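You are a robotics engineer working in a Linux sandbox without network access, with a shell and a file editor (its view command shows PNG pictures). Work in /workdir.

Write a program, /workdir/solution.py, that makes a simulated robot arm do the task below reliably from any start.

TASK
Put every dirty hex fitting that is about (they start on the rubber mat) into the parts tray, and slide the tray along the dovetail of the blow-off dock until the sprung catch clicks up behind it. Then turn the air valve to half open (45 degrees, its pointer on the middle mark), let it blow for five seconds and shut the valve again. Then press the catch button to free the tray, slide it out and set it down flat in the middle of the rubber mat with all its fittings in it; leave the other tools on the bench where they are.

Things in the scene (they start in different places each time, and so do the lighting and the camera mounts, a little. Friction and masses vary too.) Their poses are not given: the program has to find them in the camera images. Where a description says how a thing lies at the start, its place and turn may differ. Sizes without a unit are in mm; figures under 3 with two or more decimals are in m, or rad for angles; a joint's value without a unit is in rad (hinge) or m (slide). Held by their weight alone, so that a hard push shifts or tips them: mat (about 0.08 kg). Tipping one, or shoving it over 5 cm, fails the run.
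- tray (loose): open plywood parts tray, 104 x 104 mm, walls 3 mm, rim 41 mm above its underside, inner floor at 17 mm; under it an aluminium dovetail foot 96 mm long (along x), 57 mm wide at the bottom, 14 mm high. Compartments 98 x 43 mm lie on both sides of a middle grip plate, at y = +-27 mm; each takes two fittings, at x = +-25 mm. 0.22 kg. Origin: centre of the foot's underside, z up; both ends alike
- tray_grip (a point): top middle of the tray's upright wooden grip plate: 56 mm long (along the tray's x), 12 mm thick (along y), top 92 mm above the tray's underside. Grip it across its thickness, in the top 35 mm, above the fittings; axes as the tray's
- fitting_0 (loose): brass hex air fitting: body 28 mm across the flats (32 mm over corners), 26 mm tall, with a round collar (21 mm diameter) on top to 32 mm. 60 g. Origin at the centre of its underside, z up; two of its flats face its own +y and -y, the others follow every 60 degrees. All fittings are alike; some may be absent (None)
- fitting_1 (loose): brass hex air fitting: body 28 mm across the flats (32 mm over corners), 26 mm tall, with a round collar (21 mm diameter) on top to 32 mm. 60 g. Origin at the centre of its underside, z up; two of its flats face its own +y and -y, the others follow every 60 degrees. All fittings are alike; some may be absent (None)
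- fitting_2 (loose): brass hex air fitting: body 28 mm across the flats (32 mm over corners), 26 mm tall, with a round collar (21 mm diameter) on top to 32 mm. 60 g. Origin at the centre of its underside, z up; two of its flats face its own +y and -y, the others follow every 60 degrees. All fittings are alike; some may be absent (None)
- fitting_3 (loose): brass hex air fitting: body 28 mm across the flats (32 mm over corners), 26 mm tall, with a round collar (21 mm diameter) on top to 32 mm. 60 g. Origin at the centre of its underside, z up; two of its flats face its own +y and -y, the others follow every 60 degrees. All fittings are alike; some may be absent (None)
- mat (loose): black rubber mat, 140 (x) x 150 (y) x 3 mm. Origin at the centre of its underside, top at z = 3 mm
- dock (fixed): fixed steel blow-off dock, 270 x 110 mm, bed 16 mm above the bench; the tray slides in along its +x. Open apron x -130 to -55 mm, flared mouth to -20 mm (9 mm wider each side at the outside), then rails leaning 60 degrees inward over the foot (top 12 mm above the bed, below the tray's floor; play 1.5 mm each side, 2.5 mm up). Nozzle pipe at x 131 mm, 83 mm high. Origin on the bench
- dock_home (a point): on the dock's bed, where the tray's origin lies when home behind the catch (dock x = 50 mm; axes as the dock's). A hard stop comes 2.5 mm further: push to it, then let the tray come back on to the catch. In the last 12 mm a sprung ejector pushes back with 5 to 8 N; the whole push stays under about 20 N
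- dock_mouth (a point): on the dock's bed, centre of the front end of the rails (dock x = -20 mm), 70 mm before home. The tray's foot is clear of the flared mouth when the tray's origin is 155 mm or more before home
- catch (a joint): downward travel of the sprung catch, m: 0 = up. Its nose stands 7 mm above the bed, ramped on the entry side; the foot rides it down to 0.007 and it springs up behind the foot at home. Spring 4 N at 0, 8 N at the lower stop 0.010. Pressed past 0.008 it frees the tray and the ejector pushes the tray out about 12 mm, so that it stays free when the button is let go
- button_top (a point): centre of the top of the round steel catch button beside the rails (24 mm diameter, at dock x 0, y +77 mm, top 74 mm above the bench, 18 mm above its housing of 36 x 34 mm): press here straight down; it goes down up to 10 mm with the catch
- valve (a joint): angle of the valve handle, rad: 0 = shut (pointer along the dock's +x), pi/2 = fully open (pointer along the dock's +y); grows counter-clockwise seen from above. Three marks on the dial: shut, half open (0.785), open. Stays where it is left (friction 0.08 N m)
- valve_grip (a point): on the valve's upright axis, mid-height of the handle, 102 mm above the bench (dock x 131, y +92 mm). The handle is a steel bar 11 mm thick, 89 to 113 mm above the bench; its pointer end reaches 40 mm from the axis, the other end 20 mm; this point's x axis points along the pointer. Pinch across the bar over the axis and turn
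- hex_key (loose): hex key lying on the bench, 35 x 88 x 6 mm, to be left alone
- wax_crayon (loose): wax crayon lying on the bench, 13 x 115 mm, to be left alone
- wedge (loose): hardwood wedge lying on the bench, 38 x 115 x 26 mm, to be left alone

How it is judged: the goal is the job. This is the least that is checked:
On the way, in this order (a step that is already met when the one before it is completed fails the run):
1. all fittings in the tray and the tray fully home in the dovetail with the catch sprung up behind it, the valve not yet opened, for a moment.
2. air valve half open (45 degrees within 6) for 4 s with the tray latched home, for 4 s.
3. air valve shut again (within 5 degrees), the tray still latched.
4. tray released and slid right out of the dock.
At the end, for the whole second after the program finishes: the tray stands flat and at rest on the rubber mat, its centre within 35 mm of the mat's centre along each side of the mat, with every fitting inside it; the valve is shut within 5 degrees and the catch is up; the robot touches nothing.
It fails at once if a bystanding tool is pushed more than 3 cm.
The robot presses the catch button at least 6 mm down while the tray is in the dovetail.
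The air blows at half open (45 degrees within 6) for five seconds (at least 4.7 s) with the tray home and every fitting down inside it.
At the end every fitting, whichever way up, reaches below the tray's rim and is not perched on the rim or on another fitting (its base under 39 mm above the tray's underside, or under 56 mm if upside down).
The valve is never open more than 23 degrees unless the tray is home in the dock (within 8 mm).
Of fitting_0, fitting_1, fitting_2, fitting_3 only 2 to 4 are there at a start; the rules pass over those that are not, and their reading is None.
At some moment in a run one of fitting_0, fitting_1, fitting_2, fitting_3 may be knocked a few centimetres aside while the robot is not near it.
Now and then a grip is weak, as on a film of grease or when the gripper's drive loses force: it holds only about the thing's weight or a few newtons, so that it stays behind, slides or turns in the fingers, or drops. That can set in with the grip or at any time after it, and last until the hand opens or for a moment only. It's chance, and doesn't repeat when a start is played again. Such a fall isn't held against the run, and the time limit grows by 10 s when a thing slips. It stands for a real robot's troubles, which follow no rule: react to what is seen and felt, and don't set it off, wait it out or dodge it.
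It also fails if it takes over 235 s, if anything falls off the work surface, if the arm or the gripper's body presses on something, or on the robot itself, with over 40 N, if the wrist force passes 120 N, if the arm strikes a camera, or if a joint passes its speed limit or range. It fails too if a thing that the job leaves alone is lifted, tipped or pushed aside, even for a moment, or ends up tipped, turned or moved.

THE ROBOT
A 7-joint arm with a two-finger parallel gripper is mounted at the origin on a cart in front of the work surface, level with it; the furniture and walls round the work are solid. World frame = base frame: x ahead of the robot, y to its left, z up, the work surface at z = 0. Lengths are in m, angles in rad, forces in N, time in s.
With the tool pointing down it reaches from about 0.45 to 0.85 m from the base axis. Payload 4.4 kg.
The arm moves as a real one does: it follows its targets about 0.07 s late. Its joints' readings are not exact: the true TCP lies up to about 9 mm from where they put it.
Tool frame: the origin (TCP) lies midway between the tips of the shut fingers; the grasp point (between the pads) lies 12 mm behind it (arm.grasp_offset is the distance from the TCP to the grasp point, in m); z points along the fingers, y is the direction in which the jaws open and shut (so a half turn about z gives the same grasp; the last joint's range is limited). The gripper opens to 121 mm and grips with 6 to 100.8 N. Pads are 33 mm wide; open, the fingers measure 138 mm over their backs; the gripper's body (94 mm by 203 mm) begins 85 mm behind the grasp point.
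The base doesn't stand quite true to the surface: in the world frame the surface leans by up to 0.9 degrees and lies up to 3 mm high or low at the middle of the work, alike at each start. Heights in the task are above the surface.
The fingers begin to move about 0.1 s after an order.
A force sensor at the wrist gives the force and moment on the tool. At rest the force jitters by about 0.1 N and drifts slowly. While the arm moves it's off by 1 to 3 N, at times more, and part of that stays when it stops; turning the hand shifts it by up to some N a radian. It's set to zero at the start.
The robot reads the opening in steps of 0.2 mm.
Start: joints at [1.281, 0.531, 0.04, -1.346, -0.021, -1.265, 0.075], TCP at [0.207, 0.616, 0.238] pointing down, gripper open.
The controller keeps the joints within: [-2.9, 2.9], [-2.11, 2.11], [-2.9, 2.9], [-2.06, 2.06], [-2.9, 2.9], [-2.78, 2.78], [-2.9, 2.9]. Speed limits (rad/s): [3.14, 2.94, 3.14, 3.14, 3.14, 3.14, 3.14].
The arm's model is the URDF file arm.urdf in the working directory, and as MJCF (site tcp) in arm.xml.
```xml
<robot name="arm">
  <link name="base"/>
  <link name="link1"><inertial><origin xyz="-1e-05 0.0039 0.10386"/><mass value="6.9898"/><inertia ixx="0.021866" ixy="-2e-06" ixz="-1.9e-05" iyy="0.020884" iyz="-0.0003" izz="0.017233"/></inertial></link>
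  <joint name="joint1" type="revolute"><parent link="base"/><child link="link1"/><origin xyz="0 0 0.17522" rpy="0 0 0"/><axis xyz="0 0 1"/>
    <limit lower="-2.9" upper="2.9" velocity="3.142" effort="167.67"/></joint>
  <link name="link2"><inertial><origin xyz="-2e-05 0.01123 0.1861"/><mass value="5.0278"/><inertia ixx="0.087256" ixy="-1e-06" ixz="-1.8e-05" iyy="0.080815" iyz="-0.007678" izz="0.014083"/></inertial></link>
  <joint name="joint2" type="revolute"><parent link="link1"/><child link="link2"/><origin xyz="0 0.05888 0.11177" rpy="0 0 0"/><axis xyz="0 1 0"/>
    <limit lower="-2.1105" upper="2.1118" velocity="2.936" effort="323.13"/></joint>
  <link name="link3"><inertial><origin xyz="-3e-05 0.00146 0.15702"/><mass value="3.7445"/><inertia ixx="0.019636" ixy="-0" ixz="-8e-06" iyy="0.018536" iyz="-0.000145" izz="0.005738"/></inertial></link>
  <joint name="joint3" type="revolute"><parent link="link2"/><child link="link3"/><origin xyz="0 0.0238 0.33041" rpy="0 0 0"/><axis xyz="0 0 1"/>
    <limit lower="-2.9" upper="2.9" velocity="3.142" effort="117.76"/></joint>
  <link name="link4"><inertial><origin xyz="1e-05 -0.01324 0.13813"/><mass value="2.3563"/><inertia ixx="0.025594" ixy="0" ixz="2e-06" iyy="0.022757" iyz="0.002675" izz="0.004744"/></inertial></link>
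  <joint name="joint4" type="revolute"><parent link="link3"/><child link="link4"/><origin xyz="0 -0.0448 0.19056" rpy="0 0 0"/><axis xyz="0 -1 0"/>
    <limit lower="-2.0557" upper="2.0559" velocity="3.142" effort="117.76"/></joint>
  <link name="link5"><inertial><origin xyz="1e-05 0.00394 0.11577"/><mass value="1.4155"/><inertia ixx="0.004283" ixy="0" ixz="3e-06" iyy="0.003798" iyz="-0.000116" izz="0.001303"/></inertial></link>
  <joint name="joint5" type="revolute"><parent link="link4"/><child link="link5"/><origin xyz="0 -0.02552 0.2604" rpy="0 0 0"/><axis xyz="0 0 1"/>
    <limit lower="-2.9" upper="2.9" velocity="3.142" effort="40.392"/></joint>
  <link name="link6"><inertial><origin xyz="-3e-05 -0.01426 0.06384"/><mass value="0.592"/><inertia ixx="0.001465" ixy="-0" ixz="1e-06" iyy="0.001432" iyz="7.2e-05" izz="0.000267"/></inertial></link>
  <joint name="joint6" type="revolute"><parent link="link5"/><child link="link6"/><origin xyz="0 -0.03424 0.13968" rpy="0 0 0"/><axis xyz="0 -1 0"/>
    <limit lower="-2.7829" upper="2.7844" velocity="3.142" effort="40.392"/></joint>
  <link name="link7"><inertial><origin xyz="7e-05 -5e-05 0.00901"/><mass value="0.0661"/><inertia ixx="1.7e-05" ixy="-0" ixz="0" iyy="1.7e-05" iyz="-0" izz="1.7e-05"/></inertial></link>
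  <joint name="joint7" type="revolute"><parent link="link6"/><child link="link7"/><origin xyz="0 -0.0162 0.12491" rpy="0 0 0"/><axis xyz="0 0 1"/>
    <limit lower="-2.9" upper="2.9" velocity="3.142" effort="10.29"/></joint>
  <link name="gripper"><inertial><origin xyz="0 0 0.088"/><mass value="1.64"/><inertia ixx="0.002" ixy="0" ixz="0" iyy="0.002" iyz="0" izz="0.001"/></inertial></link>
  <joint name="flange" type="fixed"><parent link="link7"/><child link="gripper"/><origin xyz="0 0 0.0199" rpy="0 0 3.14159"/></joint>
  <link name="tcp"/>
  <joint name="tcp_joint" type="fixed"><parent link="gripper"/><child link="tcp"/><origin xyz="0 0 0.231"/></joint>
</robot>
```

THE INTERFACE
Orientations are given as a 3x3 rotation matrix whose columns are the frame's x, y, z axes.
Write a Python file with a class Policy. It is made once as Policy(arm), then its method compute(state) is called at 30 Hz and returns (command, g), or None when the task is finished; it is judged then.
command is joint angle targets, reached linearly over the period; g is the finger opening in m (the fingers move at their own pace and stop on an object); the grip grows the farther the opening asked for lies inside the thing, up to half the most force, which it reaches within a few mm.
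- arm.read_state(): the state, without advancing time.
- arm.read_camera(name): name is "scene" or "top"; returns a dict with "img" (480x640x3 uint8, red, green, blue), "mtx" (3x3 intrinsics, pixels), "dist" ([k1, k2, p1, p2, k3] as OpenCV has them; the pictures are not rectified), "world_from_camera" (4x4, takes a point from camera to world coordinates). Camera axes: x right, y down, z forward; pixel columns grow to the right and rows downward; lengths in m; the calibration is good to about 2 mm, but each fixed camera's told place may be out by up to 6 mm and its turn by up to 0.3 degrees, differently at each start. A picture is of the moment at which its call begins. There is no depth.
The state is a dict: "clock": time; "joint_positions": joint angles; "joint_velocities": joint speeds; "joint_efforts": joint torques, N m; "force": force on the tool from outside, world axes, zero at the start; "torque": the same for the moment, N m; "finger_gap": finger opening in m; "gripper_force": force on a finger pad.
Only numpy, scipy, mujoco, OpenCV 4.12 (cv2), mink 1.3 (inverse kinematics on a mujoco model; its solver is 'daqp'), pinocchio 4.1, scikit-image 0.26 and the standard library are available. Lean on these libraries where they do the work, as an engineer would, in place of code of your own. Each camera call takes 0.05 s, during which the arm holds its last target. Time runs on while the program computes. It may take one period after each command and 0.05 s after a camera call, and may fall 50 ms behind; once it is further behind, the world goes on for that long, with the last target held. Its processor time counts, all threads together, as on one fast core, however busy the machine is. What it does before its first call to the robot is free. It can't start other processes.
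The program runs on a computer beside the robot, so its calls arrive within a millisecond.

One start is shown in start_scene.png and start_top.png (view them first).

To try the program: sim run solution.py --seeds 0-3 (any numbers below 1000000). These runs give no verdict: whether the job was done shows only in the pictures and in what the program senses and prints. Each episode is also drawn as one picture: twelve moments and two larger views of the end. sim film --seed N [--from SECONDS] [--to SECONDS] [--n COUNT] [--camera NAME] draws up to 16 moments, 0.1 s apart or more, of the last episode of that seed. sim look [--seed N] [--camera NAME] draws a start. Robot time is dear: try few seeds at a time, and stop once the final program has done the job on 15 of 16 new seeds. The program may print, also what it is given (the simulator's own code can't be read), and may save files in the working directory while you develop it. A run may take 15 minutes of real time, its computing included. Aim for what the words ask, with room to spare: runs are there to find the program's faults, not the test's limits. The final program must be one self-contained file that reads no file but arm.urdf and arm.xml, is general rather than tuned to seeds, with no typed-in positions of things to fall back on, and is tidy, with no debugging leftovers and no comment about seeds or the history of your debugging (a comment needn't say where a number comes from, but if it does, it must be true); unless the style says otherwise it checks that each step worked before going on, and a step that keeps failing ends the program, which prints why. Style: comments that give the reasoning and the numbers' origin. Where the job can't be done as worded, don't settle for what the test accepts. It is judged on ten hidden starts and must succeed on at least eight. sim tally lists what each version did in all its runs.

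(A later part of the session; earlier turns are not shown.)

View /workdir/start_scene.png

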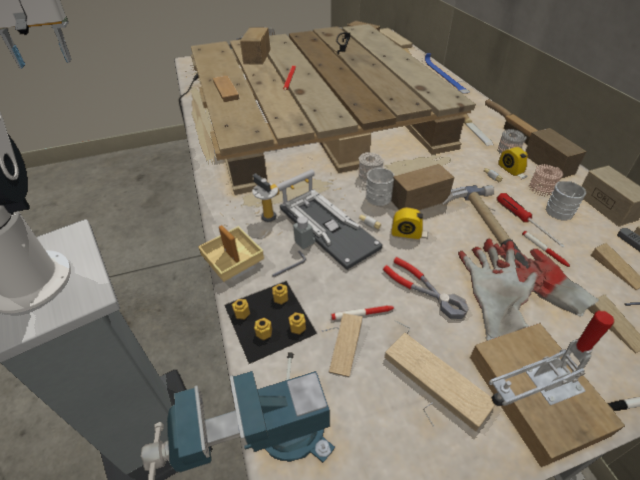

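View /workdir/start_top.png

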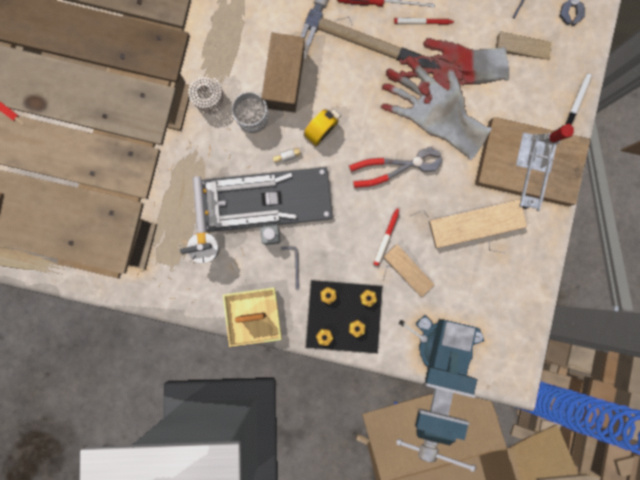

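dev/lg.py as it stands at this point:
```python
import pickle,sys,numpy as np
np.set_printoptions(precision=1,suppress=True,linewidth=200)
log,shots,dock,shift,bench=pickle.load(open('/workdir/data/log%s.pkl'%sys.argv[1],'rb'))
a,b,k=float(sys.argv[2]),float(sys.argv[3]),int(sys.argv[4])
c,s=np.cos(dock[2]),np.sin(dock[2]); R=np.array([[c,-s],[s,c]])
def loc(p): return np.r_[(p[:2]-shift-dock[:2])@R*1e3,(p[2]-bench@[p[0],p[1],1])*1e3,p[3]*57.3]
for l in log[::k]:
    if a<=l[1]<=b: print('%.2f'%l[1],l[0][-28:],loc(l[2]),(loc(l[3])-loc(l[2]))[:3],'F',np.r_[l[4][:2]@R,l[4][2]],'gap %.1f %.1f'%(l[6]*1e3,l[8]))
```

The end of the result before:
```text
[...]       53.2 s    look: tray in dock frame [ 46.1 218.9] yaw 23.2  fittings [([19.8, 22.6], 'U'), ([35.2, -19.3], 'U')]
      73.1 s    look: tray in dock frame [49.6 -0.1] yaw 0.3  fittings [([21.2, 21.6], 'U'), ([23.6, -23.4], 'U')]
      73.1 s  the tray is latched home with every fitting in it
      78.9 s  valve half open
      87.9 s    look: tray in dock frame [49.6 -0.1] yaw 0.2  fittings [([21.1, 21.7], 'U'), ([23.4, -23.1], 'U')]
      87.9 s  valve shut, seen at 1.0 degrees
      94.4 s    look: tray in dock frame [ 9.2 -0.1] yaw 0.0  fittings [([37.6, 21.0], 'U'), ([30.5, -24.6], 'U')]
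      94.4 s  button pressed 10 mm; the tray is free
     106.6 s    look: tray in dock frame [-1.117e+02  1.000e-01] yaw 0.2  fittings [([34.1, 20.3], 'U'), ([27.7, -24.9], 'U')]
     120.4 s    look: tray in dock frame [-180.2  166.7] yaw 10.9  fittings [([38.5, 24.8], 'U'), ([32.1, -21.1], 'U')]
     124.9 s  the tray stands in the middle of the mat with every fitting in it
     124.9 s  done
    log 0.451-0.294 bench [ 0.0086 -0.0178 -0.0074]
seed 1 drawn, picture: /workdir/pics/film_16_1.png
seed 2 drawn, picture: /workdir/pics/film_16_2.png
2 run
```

```bash
cd /workdir; cat > dev/qs.py <<'E'
import pickle,sys,numpy as np
np.set_printoptions(precision=2,suppress=True,linewidth=200)
log,*_=pickle.load(open('/workdir/data/log%s.pkl'%sys.argv[1],'rb'))
q=np.array([l[9] for l in log]); v=np.abs(np.diff(q,axis=0))*30; m=v.max(1)
print('qmin',q.min(0),'qmax',q.max(0))
for i in range(1,len(m)-1):
    if m[i]>1.7 and m[i]>=m[max(0,i-8):i+8].max(): print('%.2f'%log[i][1],log[i][0],v[i],q[i],log[i][2])
E
python3 dev/qs.py 0.451-0.294; python3 dev/qs.py 0.465-0.287; python3 dev/lg.py 0.451-0.294 41 51.5 4;python3 dev/lg.py 0.451-0.294 32 36.6 4; python3 dev/lg.py 0.451-0.294 57 71 5
```

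View /workdir/pics/film_16_2.png

```text
qmin [-0.08  0.43 -1.1  -1.97 -0.02 -1.42 -1.46] qmax [ 1.35  1.25  0.04 -1.1   1.12 -0.97  0.99]
12.51 calibrate/move [0.  0.  0.  0.  0.  0.  1.8] [ 0.28  1.08 -1.1  -1.48  1.   -1.21 -0.04] [ 0.57 -0.17  0.07 -0.93]
17.38 calibrate/touch/feel_height/travel/move [0.01 0.1  0.   0.24 0.04 0.11 1.98] [ 0.29  1.01 -1.1  -1.32  0.89 -1.32  0.05] [ 0.61 -0.15  0.14 -0.86]
21.38 calibrate/touch/feel_height/travel/move [0.19 0.27 0.   0.56 0.13 0.27 1.96] [ 0.4   0.93 -1.1  -1.51  0.86 -1.24 -0.05] [ 0.55 -0.12  0.14 -0.78]
24.91 dock_tray/load_tray/look/look/move [1.13 0.57 0.   0.08 0.64 0.2  3.25] [ 0.77  0.61 -1.1  -1.83  0.61 -1.09 -0.37] [ 0.42 -0.02  0.19 -0.19]
38.13 dock_tray/load_tray/look/look/move [1.03 0.47 0.   0.23 0.58 0.3  3.21] [ 0.8   0.58 -1.1  -1.87  0.59 -1.06 -0.37] [ 0.4  -0.02  0.19 -0.17]
52.59 dock_tray/load_tray/look/look/move [1.04 0.61 0.   0.02 0.66 0.18 3.13] [ 0.81  0.62 -1.1  -1.8   0.62 -1.11 -0.26] [ 0.43  0.    0.2  -0.24]
qmin [-0.07  0.44 -1.1  -1.95 -0.02 -1.43 -2.18] qmax [ 1.33  1.25  0.04 -1.07  1.11 -0.98  0.77]
11.72 calibrate/move [0.   0.01 0.   0.03 0.   0.01 1.78] [ 0.32  1.07 -1.1  -1.51  1.   -1.19 -0.24] [ 0.56 -0.15  0.07 -0.72]
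16.06 calibrate/touch/feel_height/travel/move [0.04 0.09 0.   0.2  0.04 0.09 1.98] [ 0.34  1.   -1.1  -1.36  0.89 -1.31 -0.14] [ 0.6  -0.13  0.14 -0.64]
19.82 calibrate/touch/feel_height/travel/move [0.08 0.32 0.   0.64 0.15 0.32 2.12] [ 0.4   0.92 -1.1  -1.52  0.85 -1.23 -0.05] [ 0.54 -0.12  0.14 -0.79]
23.09 dock_tray/load_tray/look/look/move [1.23 0.56 0.   0.03 0.62 0.17 2.82] [ 0.72  0.61 -1.1  -1.83  0.61 -1.09 -0.3 ] [ 0.42 -0.04  0.19 -0.31]
24.68 dock_tray/load_tray/move_fitting/travel/move [1.26 0.51 0.   0.17 0.5  0.   2.01] [ 0.64  0.6  -1.1  -1.79  0.59 -1.13 -0.19] [ 0.42 -0.07  0.2  -0.47]
33.94 dock_tray/load_tray/look/look/move [1.16 0.47 0.   0.19 0.58 0.28 2.86] [ 0.78  0.57 -1.1  -1.86  0.58 -1.07 -0.24] [ 0.4  -0.03  0.19 -0.31]
35.61 dock_tray/load_tray/move_fitting/travel/move [1.29 0.46 0.   0.14 0.46 0.   2.81] [ 0.6   0.58 -1.1  -1.82  0.57 -1.11 -0.58] [ 0.4  -0.1   0.2  -0.12]
45.48 dock_tray/load_tray/look/look/move [1.18 0.6  0.   0.02 0.64 0.14 2.78] [ 0.77  0.62 -1.1  -1.8   0.61 -1.12 -0.19] [ 0.43 -0.02  0.2  -0.35]
47.08 dock_tray/load_tray/move_fitting/travel/move [1.26 0.49 0.   0.16 0.48 0.   1.83] [ 0.63  0.59 -1.1  -1.79  0.58 -1.12 -0.13] [ 0.42 -0.08  0.21 -0.54]
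56.42 dock_tray/load_tray/look/look/move [1.25 0.5  0.   0.08 0.58 0.18 2.76] [ 0.69  0.59 -1.1  -1.86  0.6  -1.07 -0.37] [ 0.4  -0.06  0.19 -0.28]
41.06 ray/move_fitting/travel/move [-195.   123.8   71.6 -109.5] [ 0.4 -1.1 26. ] F [0.2 0.3 0.6] gap 44.0 0.0
41.19 ray/move_fitting/travel/move [-195.   123.8   48.7 -109.5] [ 0.9  0.1 13.1] F [ 0.3  0.8 -0.7] gap 44.0 0.0
41.33 ray/move_fitting/travel/move [-195.   123.8   45.  -109.5] [ 1.2  1.  -1.1] F [ 0.5  0.3 -1.6] gap 44.0 0.0
41.46 ing/lower_to/lower/tare/wait [-195.   123.8   45.  -109.5] [ 1.   0.1 -0.5] F [0.5 0.1 0.1] gap 44.0 0.0
41.59 _fitting/lower_to/lower/tare [-195.   123.8   45.  -109.5] [ 0.6 -0.5  0.9] F [0.3 0.1 0.5] gap 44.0 0.0
41.73 /move_fitting/lower_to/lower [-195.   123.8   44.3 -109.5] [ 0.3 -0.3  1.6] F [0.1 0.2 0.1] gap 44.0 0.0
41.86 /move_fitting/lower_to/lower [-195.   123.8   41.9 -109.5] [ 0.  -0.6  3. ] F [0.2 0.5 0.2] gap 44.0 0.0
41.99 /move_fitting/lower_to/lower [-195.   123.8   38.  -109.5] [-0.1 -0.8  3.4] F [0.4 0.1 0.5] gap 44.0 0.0
42.12 /move_fitting/lower_to/lower [-195.   123.8   34.  -109.5] [-0.1 -0.2  2.8] F [0.2 0.3 0.2] gap 44.0 0.0
42.26 /move_fitting/lower_to/lower [-195.   123.8   30.  -109.5] [-0.1 -0.   2.6] F [-0.1 -0.1  0.3] gap 44.0 0.0
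42.39 /move_fitting/lower_to/lower [-195.   123.8   26.  -109.5] [-0.1 -0.   2.6] F [-0.1 -0.1  0.2] gap 44.0 0.0
42.52 /move_fitting/lower_to/lower [-195.   123.8   22.  -109.5] [-0.  -0.   2.7] F [0.2 0.  0.2] gap 44.0 0.0
42.66 /move_fitting/lower_to/lower [-195.   123.8   18.  -109.5] [-0.   0.   2.7] F [-0.3  0.1 -0. ] gap 44.0 0.0
42.79 load_tray/move_fitting/close [-195.   123.8   16.  -109.5] [-0.   0.   0.7] F [ 0.1  0.2 -0.2] gap 44.0 0.0
42.92 load_tray/move_fitting/close [-195.   123.8   16.  -109.5] [-0.   0.3 -0.5] F [0.2 0.2 0.2] gap 42.4 0.0
43.06 load_tray/move_fitting/close [-195.   123.8   16.  -109.5] [-0.   0.3 -0.5] F [0.1 0.2 0.2] gap 37.3 0.0
43.19 load_tray/move_fitting/close [-195.   123.8   16.  -109.5] [-0.   0.2 -0.3] F [-0.   0.1  0.2] gap 31.9 0.0
43.33 load_tray/move_fitting/close [-195.   123.8   16.  -109.5] [-0.   0.1 -0.1] F [-0.1  0.1 -0.6] gap 27.6 50.4
43.46 load_tray/move_fitting/close [-195.   123.8   16.  -109.5] [-0.   0.1 -0.1] F [ 0.2  0.1 -0.7] gap 27.6 50.4
43.59 load_tray/move_fitting/close [-195.   123.8   16.  -109.5] [-0.   0.1 -0. ] F [ 0.   0.3 -0.5] gap 27.6 50.4
43.73 load_tray/move_fitting/close [-195.   123.8   16.  -109.5] [-0.   0.1 -0. ] F [ 0.   0.2 -0.6] gap 27.6 50.4
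43.86 /load_tray/move_fitting/move [-195.   123.8   20.8 -109.5] [-0.  -0.  -4.6] F [ 0.2 -0.2 -1.4] gap 27.6 50.4
43.99 /load_tray/move_fitting/move [-195.   123.8   40.8 -109.5] [ -0.3   1.3 -16.7] F [ 0.  -0.2 -2.9] gap 27.6 50.4
44.12 /load_tray/move_fitting/move [-195.   123.8   65.2 -109.5] [ -0.7   0.8 -16.8] F [-0.4 -0.5 -0.4] gap 27.6 50.4
44.26 /load_tray/move_fitting/move [-195.   123.8   77.3 -109.4] [-0.8 -0.6 -4.8] F [0.4 0.1 1.2] gap 27.6 50.4
44.39 /load_tray/move_fitting/move [-194.6  123.9   78.  -109.2] [-0.7 -1.   1.9] F [ 0.2  0.2 -0.1] gap 27.6 50.4
44.52 /load_tray/move_fitting/move [-193.7  124.1   78.  -108.6] [-0.8 -0.7  0.2] F [-0.2 -0.  -0.7] gap 27.6 50.4
44.66 /load_tray/move_fitting/move [-191.9  124.5   78.  -107.4] [-0.9 -0.2 -0.7] F [ 0.2  0.2 -0.8] gap 27.6 50.4
44.79 /load_tray/move_fitting/move [-189.2  125.2   78.  -105.5] [-1.5 -0.1 -1.1] F [ 0.2 -0.  -0.6] gap 27.6 50.4
44.92 /load_tray/move_fitting/move [-185.3  126.1   78.  -102.9] [-2.4 -0.5 -0.7] F [-0.4  0.2 -0.5] gap 27.6 50.4
45.06 /load_tray/move_fitting/move [-180.4  127.3   78.   -99.5] [-3.2 -0.7 -0.4] F [-0.3 -0.1 -0.8] gap 27.6 50.4
45.19 /load_tray/move_fitting/move [-174.3  128.8   78.   -95.4] [-4.  -0.9 -0.4] F [-0.4  0.4 -0.6] gap 27.6 50.4
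45.33 /load_tray/move_fitting/move [-167.1  130.5   78.   -90.5] [-4.7 -1.1 -0.4] F [ 0.3  0.6 -0.9] gap 27.6 50.4
45.46 /load_tray/move_fitting/move [-158.8  132.5   78.   -84.9] [-5.4 -1.3 -0.4] F [ 0.3  0.2 -0.5] gap 27.6 50.4
45.59 /load_tray/move_fitting/move [-149.7  134.7   78.   -78.7] [-6.  -1.4 -0.3] F [-0.6  0.4 -1.1] gap 27.6 50.4
45.73 /load_tray/move_fitting/move [-139.8  137.1   78.   -72. ] [-6.5 -1.5 -0.3] F [-0.4 -0.1 -0.9] gap 27.6 50.4
45.86 /load_tray/move_fitting/move [-129.3  139.7   78.   -64.8] [-6.9 -1.6 -0.3] F [-0.2  0.2 -0.6] gap 27.6 50.4
45.99 /load_tray/move_fitting/move [-118.4  142.3   78.   -57.4] [-7.1 -1.7 -0.3] F [-0.6  0.1 -0.3] gap 27.6 50.4
46.12 /load_tray/move_fitting/move [-107.2  145.    78.   -49.8] [-7.3 -1.7 -0.3] F [-0.6  0.9 -0.7] gap 27.6 50.4
46.26 /load_tray/move_fitting/move [-96.  147.7  78.  -42.2] [-7.2 -1.7 -0.3] F [-0.6  0.4 -0.8] gap 27.6 50.4
46.39 /load_tray/move_fitting/move [-84.9 150.4  78.  -34.6] [-7.1 -1.7 -0.3] F [-0.7  0.5 -0.5] gap 27.6 50.4
46.52 /load_tray/move_fitting/move [-74.2 153.   78.  -27.3] [-6.8 -1.7 -0.2] F [-0.4  0.3 -1. ] gap 27.6 50.4
46.66 /load_tray/move_fitting/move [-64.  155.5  78.  -20.4] [-6.4 -1.6 -0.2] F [-0.   0.  -1.2] gap 27.6 50.4
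46.79 /load_tray/move_fitting/move [-54.4 157.8  78.  -13.9] [-5.9 -1.5 -0.2] F [-0.8  0.4 -0.5] gap 27.6 50.4
46.92 /load_tray/move_fitting/move [-45.7 159.9  78.   -8. ] [-5.3 -1.3 -0.2] F [-0.6 -0.8 -1. ] gap 27.6 50.4
47.06 /load_tray/move_fitting/move [-38.  161.7  78.   -2.8] [-4.6 -1.2 -0.2] F [ 0.4 -0.4 -0.4] gap 27.6 50.4
47.19 /load_tray/move_fitting/move [-31.4 163.3  78.    1.8] [-3.9 -1.  -0.2] F [-0.3 -0.1 -1. ] gap 27.6 50.4
47.33 /load_tray/move_fitting/move [-25.8 164.7  78.    5.5] [-3.1 -0.8 -0.2] F [-0.3 -0.2 -0.8] gap 27.6 50.4
47.46 /load_tray/move_fitting/move [-21.4 165.7  78.    8.5] [-2.3 -0.6 -0.2] F [-0.3  0.1 -0.3] gap 27.6 50.4
47.59 /load_tray/move_fitting/move [-18.2 166.5  78.   10.7] [-1.5 -0.4 -0.2] F [-0.5  0.3 -0.4] gap 27.6 50.4
47.73 /load_tray/move_fitting/move [-15.9 167.1  78.   12.3] [-1.  -0.3 -0.1] F [-0.2 -0.1 -0.2] gap 27.6 50.4
47.86 /load_tray/move_fitting/move [-14.6 167.4  78.   13.2] [-0.6 -0.2 -0.1] F [ 0.   0.  -0.6] gap 27.6 50.4
47.99 /load_tray/move_fitting/move [-13.9 167.6  78.   13.6] [-0.5 -0.1 -0. ] F [-0.2 -0.2 -0.7] gap 27.6 50.4
48.12 /load_tray/move_fitting/move [ -6.2 170.4  78.   13.7] [-7.1 -2.4 -0. ] F [-1.6 -1.  -0.4] gap 27.6 50.4
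48.26 /load_tray/move_fitting/move [ 16.4 178.7  78.   13.7] [-18.6  -5.8  -0.2] F [-2.  -0.5 -1. ] gap 27.6 50.4
48.39 /load_tray/move_fitting/move [ 45.5 189.5  78.   13.7] [-21.3  -7.   -0.1] F [-0.3 -0.5 -0.4] gap 27.6 50.4
48.52 /load_tray/move_fitting/move [ 67.  197.4  78.   13.7] [-12.9  -4.6   0.3] F [ 1.   0.  -0.3] gap 27.6 50.4
48.66 /load_tray/move_fitting/move [ 73.4 199.8  78.   13.7] [-0.8 -0.8  0.5] F [ 2.1  0.9 -1.1] gap 27.6 50.4
48.79 /load_tray/move_fitting/move [ 73.4 199.8  75.5  13.7] [ 1.4 -0.1  3. ] F [ 0.6 -0.2 -0.6] gap 27.6 50.4
48.92 /load_tray/move_fitting/move [ 73.4 199.8  66.9  13.7] [ 0.1 -0.7  6.9] F [ 0.1 -0.2 -0.4] gap 27.6 50.4
49.06 ing/lower_to/lower/tare/wait [ 73.4 199.8  66.   13.7] [-1.2  0.7 -0.5] F [-0.3  0.2 -1.8] gap 27.6 50.4
49.19 ing/lower_to/lower/tare/wait [ 73.4 199.8  66.   13.7] [-1.2  0.7 -0.8] F [ 0.1  0.1 -0.7] gap 27.6 50.4
49.33 /move_fitting/lower_to/lower [ 73.4 199.8  65.9  13.7] [-1.   0.3 -0. ] F [-0.2 -0.  -0.2] gap 27.6 50.4
49.46 /move_fitting/lower_to/lower [ 73.4 199.8  64.3  13.7] [-0.6 -0.   1.6] F [ 0.1  0.1 -0.1] gap 27.6 50.4
49.59 /move_fitting/lower_to/lower [ 73.4 199.8  61.2  13.7] [-0.1 -0.7  3. ] F [ 0.2 -0.3  0.4] gap 27.6 50.4
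49.73 /move_fitting/lower_to/lower [ 73.4 199.8  57.9  13.7] [ 0.3 -0.3  2.6] F [ 0.3 -0.3 -0.2] gap 27.6 50.4
49.86 /move_fitting/lower_to/lower [ 73.4 199.8  54.6  13.7] [ 0.4 -0.1  2.3] F [ 0.2 -0.   0. ] gap 27.6 50.4
49.99 /move_fitting/lower_to/lower [ 73.4 199.8  51.2  13.7] [ 0.2 -0.   2.2] F [ 0.  -0.1  0.4] gap 27.6 50.4
50.12 /move_fitting/lower_to/lower [ 73.4 199.8  47.9  13.7] [ 0.1 -0.   2.2] F [-0.1 -0.2 -0.1] gap 27.6 50.4
50.26 /move_fitting/lower_to/lower [ 73.4 199.8  44.6  13.7] [ 0.  -0.   2.2] F [ 0.  -0.   0.2] gap 27.6 50.4
50.39 /move_fitting/lower_to/lower [ 73.4 199.8  41.2  13.7] [-0.  -0.   2.2] F [0.1 0.1 0.5] gap 27.6 50.4
50.52 /move_fitting/lower_to/lower [ 73.4 199.8  37.9  13.7] [-0.  -0.   2.2] F [ 0.2 -0.1 -0.1] gap 27.6 50.4
50.66 /move_fitting/lower_to/lower [ 73.4 199.8  34.6  13.7] [-0.  -0.   2.2] F [-0.1 -0.1 -0. ] gap 27.6 50.4
50.79 /move_fitting/lower_to/lower [ 73.4 199.8  31.2  13.7] [-0.  -0.   2.2] F [ 0.1 -0.2  0. ] gap 27.6 50.4
50.92 /move_fitting/lower_to/lower [ 73.4 199.8  27.9  13.7] [ 0.  -0.   2.2] F [ 0.3 -0.4  2.9] gap 27.6 50.4
51.06 ray/move_fitting/let_go/open [ 73.4 199.8  29.7  13.7] [-0.  -0.2  0.3] F [2.1 1.9 9.3] gap 27.6 50.4
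51.19 ray/move_fitting/let_go/wait [ 73.4 199.8  29.7  13.7] [ 0.  -0.2 -0.2] F [0.3 0.2 0.4] gap 30.5 0.0
51.33 ray/move_fitting/let_go/move [ 73.4 199.8  32.5  13.7] [ 0.1 -0.1 -3.2] F [ 0.3 -0.1  0.4] gap 30.5 0.0
51.46 ray/move_fitting/let_go/move [ 73.4 199.8  49.3  13.7] [ -1.6   1.8 -14.5] F [-0.5  0.5 -1.1] gap 30.5 0.0
32.10 /load_tray/move_fitting/move [-101.   209.5   78.   -40.1] [-6.4 -0.5 -0.3] F [-0.6  0.3 -1. ] gap 27.6 50.4
32.23 /load_tray/move_fitting/move [-91.6 210.8  78.  -32.5] [-6.5 -0.5 -0.3] F [-0.2 -0.1 -0.4] gap 27.6 50.4
32.37 /load_tray/move_fitting/move [-82.1 212.1  78.  -24.9] [-6.4 -0.5 -0.3] F [ 0.1 -0.4 -0.5] gap 27.6 50.4
32.50 /load_tray/move_fitting/move [-73.  213.4  78.  -17.5] [-6.2 -0.5 -0.3] F [-0.5  0.2 -0.7] gap 27.6 50.4
32.63 /load_tray/move_fitting/move [-64.4 214.6  78.  -10.6] [-5.7 -0.5 -0.3] F [-0.6  0.  -0.7] gap 27.6 50.4
32.77 /load_tray/move_fitting/move [-56.6 215.7  78.   -4.3] [-5.1 -0.4 -0.3] F [-0.3 -0.2 -0.7] gap 27.6 50.4
32.90 /load_tray/move_fitting/move [-49.8 216.6  78.    1.1] [-4.4 -0.3 -0.3] F [-0.4  0.4 -1.3] gap 27.6 50.4
33.03 /load_tray/move_fitting/move [-44.1 217.4  78.    5.7] [-3.6 -0.2 -0.2] F [-0.4  0.1 -0.7] gap 27.6 50.4
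33.17 /load_tray/move_fitting/move [-39.7 218.   78.    9.2] [-2.7 -0.1 -0.2] F [-0.3 -0.1 -0.8] gap 27.6 50.4
33.30 /load_tray/move_fitting/move [-36.5 218.4  78.   11.8] [-1.9 -0.  -0.2] F [-0.2 -0.3 -1. ] gap 27.6 50.4
33.43 /load_tray/move_fitting/move [-34.5 218.7  78.   13.4] [-1.2  0.1 -0.2] F [-0.1 -0.4 -0.7] gap 27.6 50.4
33.57 /load_tray/move_fitting/move [-33.5 218.8  78.   14.2] [-0.6  0.  -0.1] F [-0.2  0.1 -0.9] gap 27.6 50.4
33.70 /load_tray/move_fitting/move [-28.2 220.8  78.   14.4] [-5.  -1.7 -0. ] F [-1.  -0.4 -0.5] gap 27.6 50.4
33.83 /load_tray/move_fitting/move [ -8.3 228.5  78.   14.5] [-16.6  -5.5  -0.3] F [-2.3 -0.3 -0.7] gap 27.6 50.4
33.97 /load_tray/move_fitting/move [ 20.5 239.5  78.   14.5] [-21.5  -7.2  -0.2] F [-1.9 -1.  -1.2] gap 27.6 50.4
34.10 /load_tray/move_fitting/move [ 44.2 248.7  78.   14.5] [-14.9  -5.4   0. ] F [ 1.3 -0.2 -0.2] gap 27.6 50.4
34.23 /load_tray/move_fitting/move [ 53.3 252.2  78.   14.5] [-2.5 -1.2  0.2] F [ 1.1  0.3 -0.8] gap 27.6 50.4
34.37 /load_tray/move_fitting/move [ 53.6 252.3  77.1  14.5] [1.9 0.  1.1] F [-0.  -0.1 -0.5] gap 27.6 50.4
34.50 /load_tray/move_fitting/move [ 53.6 252.3  68.5  14.5] [ 0.6 -0.7  7.1] F [-0.2 -0.2  0.3] gap 27.6 50.4
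34.63 ing/lower_to/lower/tare/wait [ 53.6 252.3  66.   14.5] [-0.4  0.2  0.4] F [ 0.2 -0.1 -1.9] gap 27.6 50.4
34.77 ing/lower_to/lower/tare/wait [ 53.6 252.3  66.   14.5] [-1.   0.9 -1.1] F [-0.2 -0.  -0.9] gap 27.6 50.4
34.90 _fitting/lower_to/lower/tare [ 53.6 252.3  66.   14.5] [-0.7  0.4 -0.4] F [-0.3 -0.  -0.7] gap 27.6 50.4
35.03 /move_fitting/lower_to/lower [ 53.6 252.3  64.9  14.5] [-0.4  0.1  0.9] F [-0.   0.2 -0.3] gap 27.6 50.4
35.17 /move_fitting/lower_to/lower [ 53.6 252.3  62.1  14.5] [ 0.3 -0.6  2.6] F [0.1 0.  0. ] gap 27.6 50.4
35.30 /move_fitting/lower_to/lower [ 53.6 252.3  58.7  14.5] [ 0.8 -0.3  2.4] F [ 0.2  0.1 -0.1] gap 27.6 50.4
35.43 /move_fitting/lower_to/lower [ 53.6 252.3  55.4  14.5] [ 0.6 -0.1  2.1] F [ 0.3  0.2 -0.1] gap 27.6 50.4
35.57 /move_fitting/lower_to/lower [ 53.6 252.3  52.1  14.5] [0.4 0.  2.1] F [ 0.2  0.2 -0.2] gap 27.6 50.4
35.70 /move_fitting/lower_to/lower [ 53.6 252.3  48.7  14.5] [ 0.2 -0.   2.1] F [ 0.   0.1 -0. ] gap 27.6 50.4
35.83 /move_fitting/lower_to/lower [ 53.6 252.3  45.4  14.5] [ 0.  -0.   2.2] F [ 0.2 -0.2  0.3] gap 27.6 50.4
35.97 /move_fitting/lower_to/lower [ 53.6 252.3  42.1  14.5] [-0.  -0.   2.2] F [ 0.1 -0.   0. ] gap 27.6 50.4
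36.10 /move_fitting/lower_to/lower [ 53.6 252.3  38.7  14.5] [-0.  -0.   2.2] F [ 0.4 -0.1 -0.1] gap 27.6 50.4
36.23 /move_fitting/lower_to/lower [ 53.6 252.3  35.4  14.5] [-0.  -0.   2.2] F [ 0.2 -0.1 -0. ] gap 27.6 50.4
36.37 /move_fitting/lower_to/lower [ 53.6 252.3  32.1  14.5] [-0.  -0.   2.2] F [ 0.4 -0.1  0.1] gap 27.6 50.4
36.50 /move_fitting/lower_to/lower [ 53.6 252.3  28.7  14.5] [-0.1 -0.1  2.2] F [ 0.1 -0.1 -0.1] gap 27.6 50.4
57.11 dock_tray/grip_tray/close [ 46.1 218.9  61.  -73.4] [-0.1  0.1 -0.1] F [ 0.2 -0.4 -0.1] gap 16.5 0.0
57.27 dock_tray/grip_tray/close [ 46.1 218.9  61.  -73.4] [-0. -0. -0.] F [ 0.1 -0.9  0.7] gap 11.9 50.3
57.44 dock_tray/grip_tray/close [ 46.1 218.9  61.  -73.4] [-0. -0.  0.] F [ 0.1 -0.7  0.1] gap 11.9 50.3
57.61 dock_tray/grip_tray/close [ 46.1 218.9  61.  -73.4] [-0. -0.  0.] F [ 0.2 -0.6  0.2] gap 11.9 50.3
57.77 dock_tray/carry_tray/move [ 46.1 218.9  63.2 -73.4] [-0.  -0.  -2.1] F [ 0.2 -0.3 -2.9] gap 11.9 50.3
57.94 dock_tray/carry_tray/move [ 46.1 218.9  76.6 -73.4] [-1.2  0.9 -9.6] F [-0.4 -0.2 -4.2] gap 11.9 50.3
58.11 dock_tray/carry_tray/move [ 46.1 218.9  94.4 -73.4] [-0.5  0.1 -9.2] F [ 0.3 -0.  -3.3] gap 11.9 50.3
58.27 dock_tray/carry_tray/move [ 46.1 218.9 102.7 -73.4] [ 0.2 -0.6 -1.9] F [-0.5  0.2 -2.1] gap 11.9 50.3
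58.44 dock_tray/carry_tray/move [ 45.9 218.9 103.  -73.4] [ 0.5 -0.4  0.6] F [-0.2 -0.2 -3.1] gap 11.9 50.3
58.61 dock_tray/carry_tray/move [ 42.9 218.6 103.  -73.8] [ 2.8  0.4 -0.2] F [ 0.6 -0.1 -3. ] gap 11.9 50.3
58.77 dock_tray/carry_tray/move [ 34.3 217.8 103.  -75.1] [ 6.   0.6 -0.1] F [ 0.8  0.6 -3.2] gap 11.9 50.3
58.94 dock_tray/carry_tray/move [ 19.4 216.4 103.  -77.3] [8.9 1.  0. ] F [ 0.9  0.3 -3.3] gap 11.9 50.3
59.11 dock_tray/carry_tray/move [ -1.1 214.4 103.  -80.4] [11.4  1.2  0. ] F [ 0.3 -0.3 -3.3] gap 11.9 50.3
59.27 dock_tray/carry_tray/move [-24.9 212.1 103.  -83.9] [12.7  1.4 -0. ] F [ 0.4  0.1 -3.3] gap 11.9 50.3
59.44 dock_tray/carry_tray/move [-49.6 209.7 103.  -87.6] [12.5  1.5 -0. ] F [ 0.  -0.1 -3.5] gap 11.9 50.3
59.61 dock_tray/carry_tray/move [-72.3 207.6 103.  -91. ] [10.8  1.5 -0.1] F [-0.1 -0.1 -2.8] gap 11.9 50.3
59.77 dock_tray/carry_tray/move [-90.6 205.8 103.  -93.7] [ 8.   1.3 -0.1] F [-0.3 -0.3 -3.4] gap 11.9 50.3
59.94 dock_tray/carry_tray/move [-102.8  203.4  103.   -95.5] [ 5.   1.8 -0.1] F [-0.2  0.2 -3. ] gap 11.9 50.3
60.11 dock_tray/carry_tray/move [-108.7  198.2  103.   -96.4] [ 2.2  3.4 -0. ] F [-0.1  0.3 -2.9] gap 11.9 50.3
60.27 dock_tray/carry_tray/move [-110.   188.8  103.   -96.6] [0.4 5.6 0.1] F [-0.2  0.6 -3.2] gap 11.9 50.3
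60.44 dock_tray/carry_tray/move [-110.   174.5  103.   -96.6] [0.5 8.  0.1] F [ 0.2  0.1 -2.4] gap 11.9 50.3
60.61 dock_tray/carry_tray/move [-110.   155.7  103.   -96.6] [ 0.5 10.2  0. ] F [ 0.3 -0.3 -3.2] gap 11.9 50.3
60.77 dock_tray/carry_tray/move [-110.   133.4  103.   -96.6] [ 0.3 12.  -0.1] F [-0.5  0.2 -3. ] gap 11.9 50.3
60.94 dock_tray/carry_tray/move [-110.   109.   103.   -96.6] [ 0.3 13.  -0.2] F [ 0.2  0.4 -3. ] gap 11.9 50.3
61.11 dock_tray/carry_tray/move [-110.    84.2  103.   -96.6] [ 0.3 13.  -0.3] F [ 0.1 -0.4 -3.3] gap 11.9 50.3
61.27 dock_tray/carry_tray/move [-110.    60.5  103.   -96.6] [ 0.3 12.1 -0.4] F [ 0.4 -0.3 -3.4] gap 11.9 50.3
61.44 dock_tray/carry_tray/move [-110.    39.5  103.   -96.6] [ 0.3 10.5 -0.5] F [-0.  -0.3 -3.3] gap 11.9 50.3
61.61 dock_tray/carry_tray/move [-110.    22.6  103.   -96.6] [ 0.3  8.1 -0.6] F [ 0.2 -0.5 -3.1] gap 11.9 50.3
61.77 dock_tray/carry_tray/move [-110.    10.5  103.   -96.6] [ 0.2  5.6 -0.5] F [ 0.2  0.1 -3.4] gap 11.9 50.3
61.94 dock_tray/carry_tray/move [-110.     3.4  103.   -96.6] [ 0.   3.2 -0.2] F [-0.1 -0.2 -3. ] gap 11.9 50.3
62.11 dock_tray/carry_tray/move [-110.     0.4  103.   -96.6] [ 0.   1.1 -0.1] F [ 0.1 -0.3 -3.2] gap 11.9 50.3
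62.27 dock_tray/carry_tray/move [-110.    -0.   103.   -96.6] [0.1 0.1 0. ] F [ 0.3 -0.1 -3.2] gap 11.9 50.3
62.44 ray/lower_to/lower/tare/wait [-110.    -0.   103.   -96.6] [0.1 0.1 0. ] F [ 0.1  0.  -3. ] gap 11.9 50.3
62.61 ay/carry_tray/lower_to/lower [-110.    -0.   102.9  -96.6] [0.1 0.1 0.2] F [-0.1  0.1  0.2] gap 11.9 50.3
62.77 ay/carry_tray/lower_to/lower [-110.    -0.   100.7  -96.6] [ 0.3 -0.   1.8] F [-0.1 -0.   0.1] gap 11.9 50.3
62.94 ay/carry_tray/lower_to/lower [-110.    -0.    97.3  -96.6] [ 0.  -0.3  2. ] F [ 0.3 -0.1  0.1] gap 11.9 50.3
63.11 ay/carry_tray/lower_to/lower [-110.    -0.    94.   -96.6] [-0.4  0.1  1.7] F [-0.2 -0.1  0.4] gap 11.9 50.3
63.27 ay/carry_tray/lower_to/lower [-110.    -0.    90.7  -96.6] [-0.5  0.2  1.7] F [-0.2  0.4  0.1] gap 11.9 50.3
63.44 ay/carry_tray/lower_to/lower [-110.    -0.    87.3  -96.6] [-0.2  0.1  1.7] F [-0.4 -0.1  0.2] gap 11.9 50.3
63.61 ay/carry_tray/lower_to/lower [-110.    -0.    84.   -96.6] [-0.  -0.   1.8] F [-0.2 -0.3  0.2] gap 11.9 50.3
63.77 ay/carry_tray/lower_to/lower [-110.    -0.    80.7  -96.6] [-0.  -0.   1.8] F [ 0.   0.1 -0. ] gap 11.9 50.3
63.94 ay/carry_tray/lower_to/lower [-110.    -0.    77.3  -96.6] [-0.  -0.   1.8] F [-0.1 -0.1 -0. ] gap 11.9 50.3
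64.11 ck_tray/slide_tray/tare/wait [-110.    -0.    77.   -96.6] [-0.2  0.1  0. ] F [ 2.2  1.6 12.9] gap 11.9 50.3
64.28 dock_tray/slide_tray/tare [-110.    -0.    77.   -96.6] [-0.2 -0.   0.1] F [ 0.8 -0.1  3.6] gap 11.9 50.3
64.44 dock_tray/slide_tray [-109.    -0.    77.   -96.6] [-1.2 -0.   0.1] F [-0.4  0.1  1. ] gap 11.9 50.3
64.61 dock_tray/slide_tray [-104.     0.    77.   -96.6] [-4.7  0.1  0.2] F [-2.3  0.1  0.9] gap 11.9 50.3
64.78 dock_tray/slide_tray [-97.3   0.   77.  -96.6] [-4.2  0.1  0.2] F [-1.9  0.   1.3] gap 11.9 50.3
64.94 dock_tray/slide_tray [-90.7   0.   77.  -96.6] [-3.5 -0.1  0.1] F [-1.9  0.2  1.1] gap 11.9 50.3
65.11 dock_tray/slide_tray [-84.    0.   77.  -96.6] [-3.5 -0.1  0.1] F [-2.3  0.   1.1] gap 11.9 50.3
65.28 dock_tray/slide_tray [-77.3   0.   77.  -96.6] [-3.6 -0.   0.1] F [-2.2  0.1  1.7] gap 11.9 50.3
65.44 dock_tray/slide_tray [-70.7   0.   77.  -96.6] [-3.6 -0.   0.1] F [-2.7  0.3  1.8] gap 11.9 50.3
65.61 dock_tray/slide_tray [-64.    0.   77.  -96.6] [-4.2 -0.1  0.2] F [-4.7 -0.4  2.9] gap 11.9 50.3
65.78 dock_tray/slide_tray [-57.3   0.   77.  -96.6] [-4.4 -0.   0.2] F [-4.6 -0.6  3.5] gap 11.9 50.3
65.94 dock_tray/slide_tray [-50.7   0.   77.  -96.6] [-4.2 -0.   0.2] F [-5.4 -0.8  4. ] gap 11.9 50.3
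66.11 dock_tray/slide_tray [-44.    0.   77.  -96.6] [-3.1  0.2  0.1] F [-2.2  0.2  3.9] gap 11.9 50.3
66.28 dock_tray/slide_tray [-37.3   0.   77.  -96.6] [-2.9  0.2  0.1] F [-2.6 -0.   4.5] gap 11.9 50.3
66.44 dock_tray/slide_tray [-30.7   0.   77.  -96.6] [-2.9  0.1  0.1] F [-2.9  0.1  4.6] gap 11.9 50.3
66.61 dock_tray/slide_tray [-24.    0.   77.  -96.6] [-2.9  0.1  0.1] F [-2.3  0.2  4.9] gap 11.9 50.3
66.78 dock_tray/slide_tray [-17.3   0.   77.  -96.6] [-2.9  0.   0.1] F [-2.3  0.1  5.3] gap 11.9 50.3
66.94 dock_tray/slide_tray [-10.7   0.   77.  -96.6] [-2.8 -0.   0.1] F [-2.4  0.3  5.4] gap 11.9 50.3
67.11 dock_tray/slide_tray [ -4.    0.   77.  -96.6] [-2.8 -0.1  0.1] F [-2.7 -0.1  5.2] gap 11.9 50.3
67.28 dock_tray/slide_tray [  2.7   0.   77.  -96.6] [-2.8 -0.1  0.2] F [-2.6  0.1  5.8] gap 11.9 50.3
67.44 dock_tray/slide_tray [  9.3   0.   77.  -96.6] [-2.9 -0.1  0.2] F [-2.8  0.2  5.4] gap 11.9 50.3
67.61 dock_tray/slide_tray [ 16.    0.   77.  -96.6] [-2.9 -0.1  0.2] F [-2.9  0.3  6.1] gap 11.9 50.3
67.78 dock_tray/slide_tray [ 22.7   0.   77.  -96.6] [-3.  -0.1  0.2] F [-3.2 -0.1  6.2] gap 11.9 50.3
67.94 dock_tray/slide_tray [ 29.3   0.   77.  -96.6] [-3.  -0.1  0.2] F [-2.7 -0.3  6.2] gap 11.9 50.3
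68.11 dock_tray/slide_tray [ 36.    0.   77.  -96.6] [-3.1 -0.1  0.3] F [-2.7 -0.   6.9] gap 11.9 50.3
68.28 dock_tray/slide_tray [ 42.7   0.   77.  -96.6] [-4.4 -0.1  0.4] F [-8.5 -0.1  7.8] gap 11.9 50.3
68.44 dock_tray/slide_tray [ 46.8   0.   77.  -96.6] [-4.  -0.   0.6] F [-8.4  0.1  7.2] gap 11.9 50.3
68.61 dock_tray/slide_tray [ 48.8   0.   77.  -96.6] [-3.8  0.   0.6] F [-9.3 -0.1  7.1] gap 11.9 50.3
68.78 dock_tray/slide_tray [ 50.8   0.   77.  -96.6] [-4.2  0.   0.6] F [-9.6 -0.   7. ] gap 11.9 50.3
68.94 dock_tray/slide_tray [ 52.8   0.   77.  -96.6] [-4.5  0.1  0.6] F [-10.   -0.4   7.3] gap 11.9 50.3
69.11 dock_tray/slide_tray [ 54.8   0.   77.1 -96.6] [-4.7  0.1  0.7] F [-10.4  -0.2   7.2] gap 11.9 50.3
69.28 dock_tray/slide_tray [ 56.8   0.   77.1 -96.6] [-4.9  0.2  0.5] F [-10.6  -1.    3.8] gap 11.9 50.3
69.44 dock_tray/slide_tray [ 58.8   0.   77.1 -96.6] [-6.   0.2  0.7] F [-13.8  -0.4   5.4] gap 11.9 50.3
69.61 dock_tray/slide_tray [ 60.8   0.   77.1 -96.6] [-7.7  0.2  0.9] F [-16.8  -0.6   4.7] gap 11.9 50.3
69.78 dock_tray/slide_tray [ 61.5  -0.1  77.  -96.6] [-8.1  0.3  1.1] F [-19.6  -0.9   3.6] gap 11.9 50.3
69.94 dock_tray/slide_tray [ 60.2  -0.2  77.  -96.6] [-6.8  0.4  1.1] F [-17.4  -0.9   1.6] gap 11.9 50.3
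70.11 dock_tray/slide_tray [ 58.9  -0.4  77.  -96.6] [-5.7  0.6  1. ] F [-14.4  -0.8   0.1] gap 11.9 50.3
70.28 dock_tray/slide_tray [ 57.5  -0.5  77.  -96.6] [-4.5  0.7  0.9] F [-12.4  -0.7  -0.1] gap 11.9 50.3
70.44 dock_tray/let_go/open [ 56.7  -0.6  77.  -96.6] [-3.9  0.8  0.8] F [-10.8  -0.2  -0. ] gap 11.9 50.3
70.61 dock_tray/let_go/open [ 56.7  -0.6  77.  -96.6] [ 0.8  0.8 -0.2] F [-0.1 -0.4 -1.2] gap 22.0 0.0
70.78 dock_tray/let_go/wait [ 56.7  -0.6  77.  -96.6] [ 1.6  0.2 -0.5] F [-0.8 -0.2 -0.5] gap 27.8 0.0
70.94 dock_tray/let_go/move [ 56.7  -0.6  82.9 -96.6] [ 1.8 -0.1 -6.4] F [-1.3 -0.2 -1.3] gap 28.1 0.0
```

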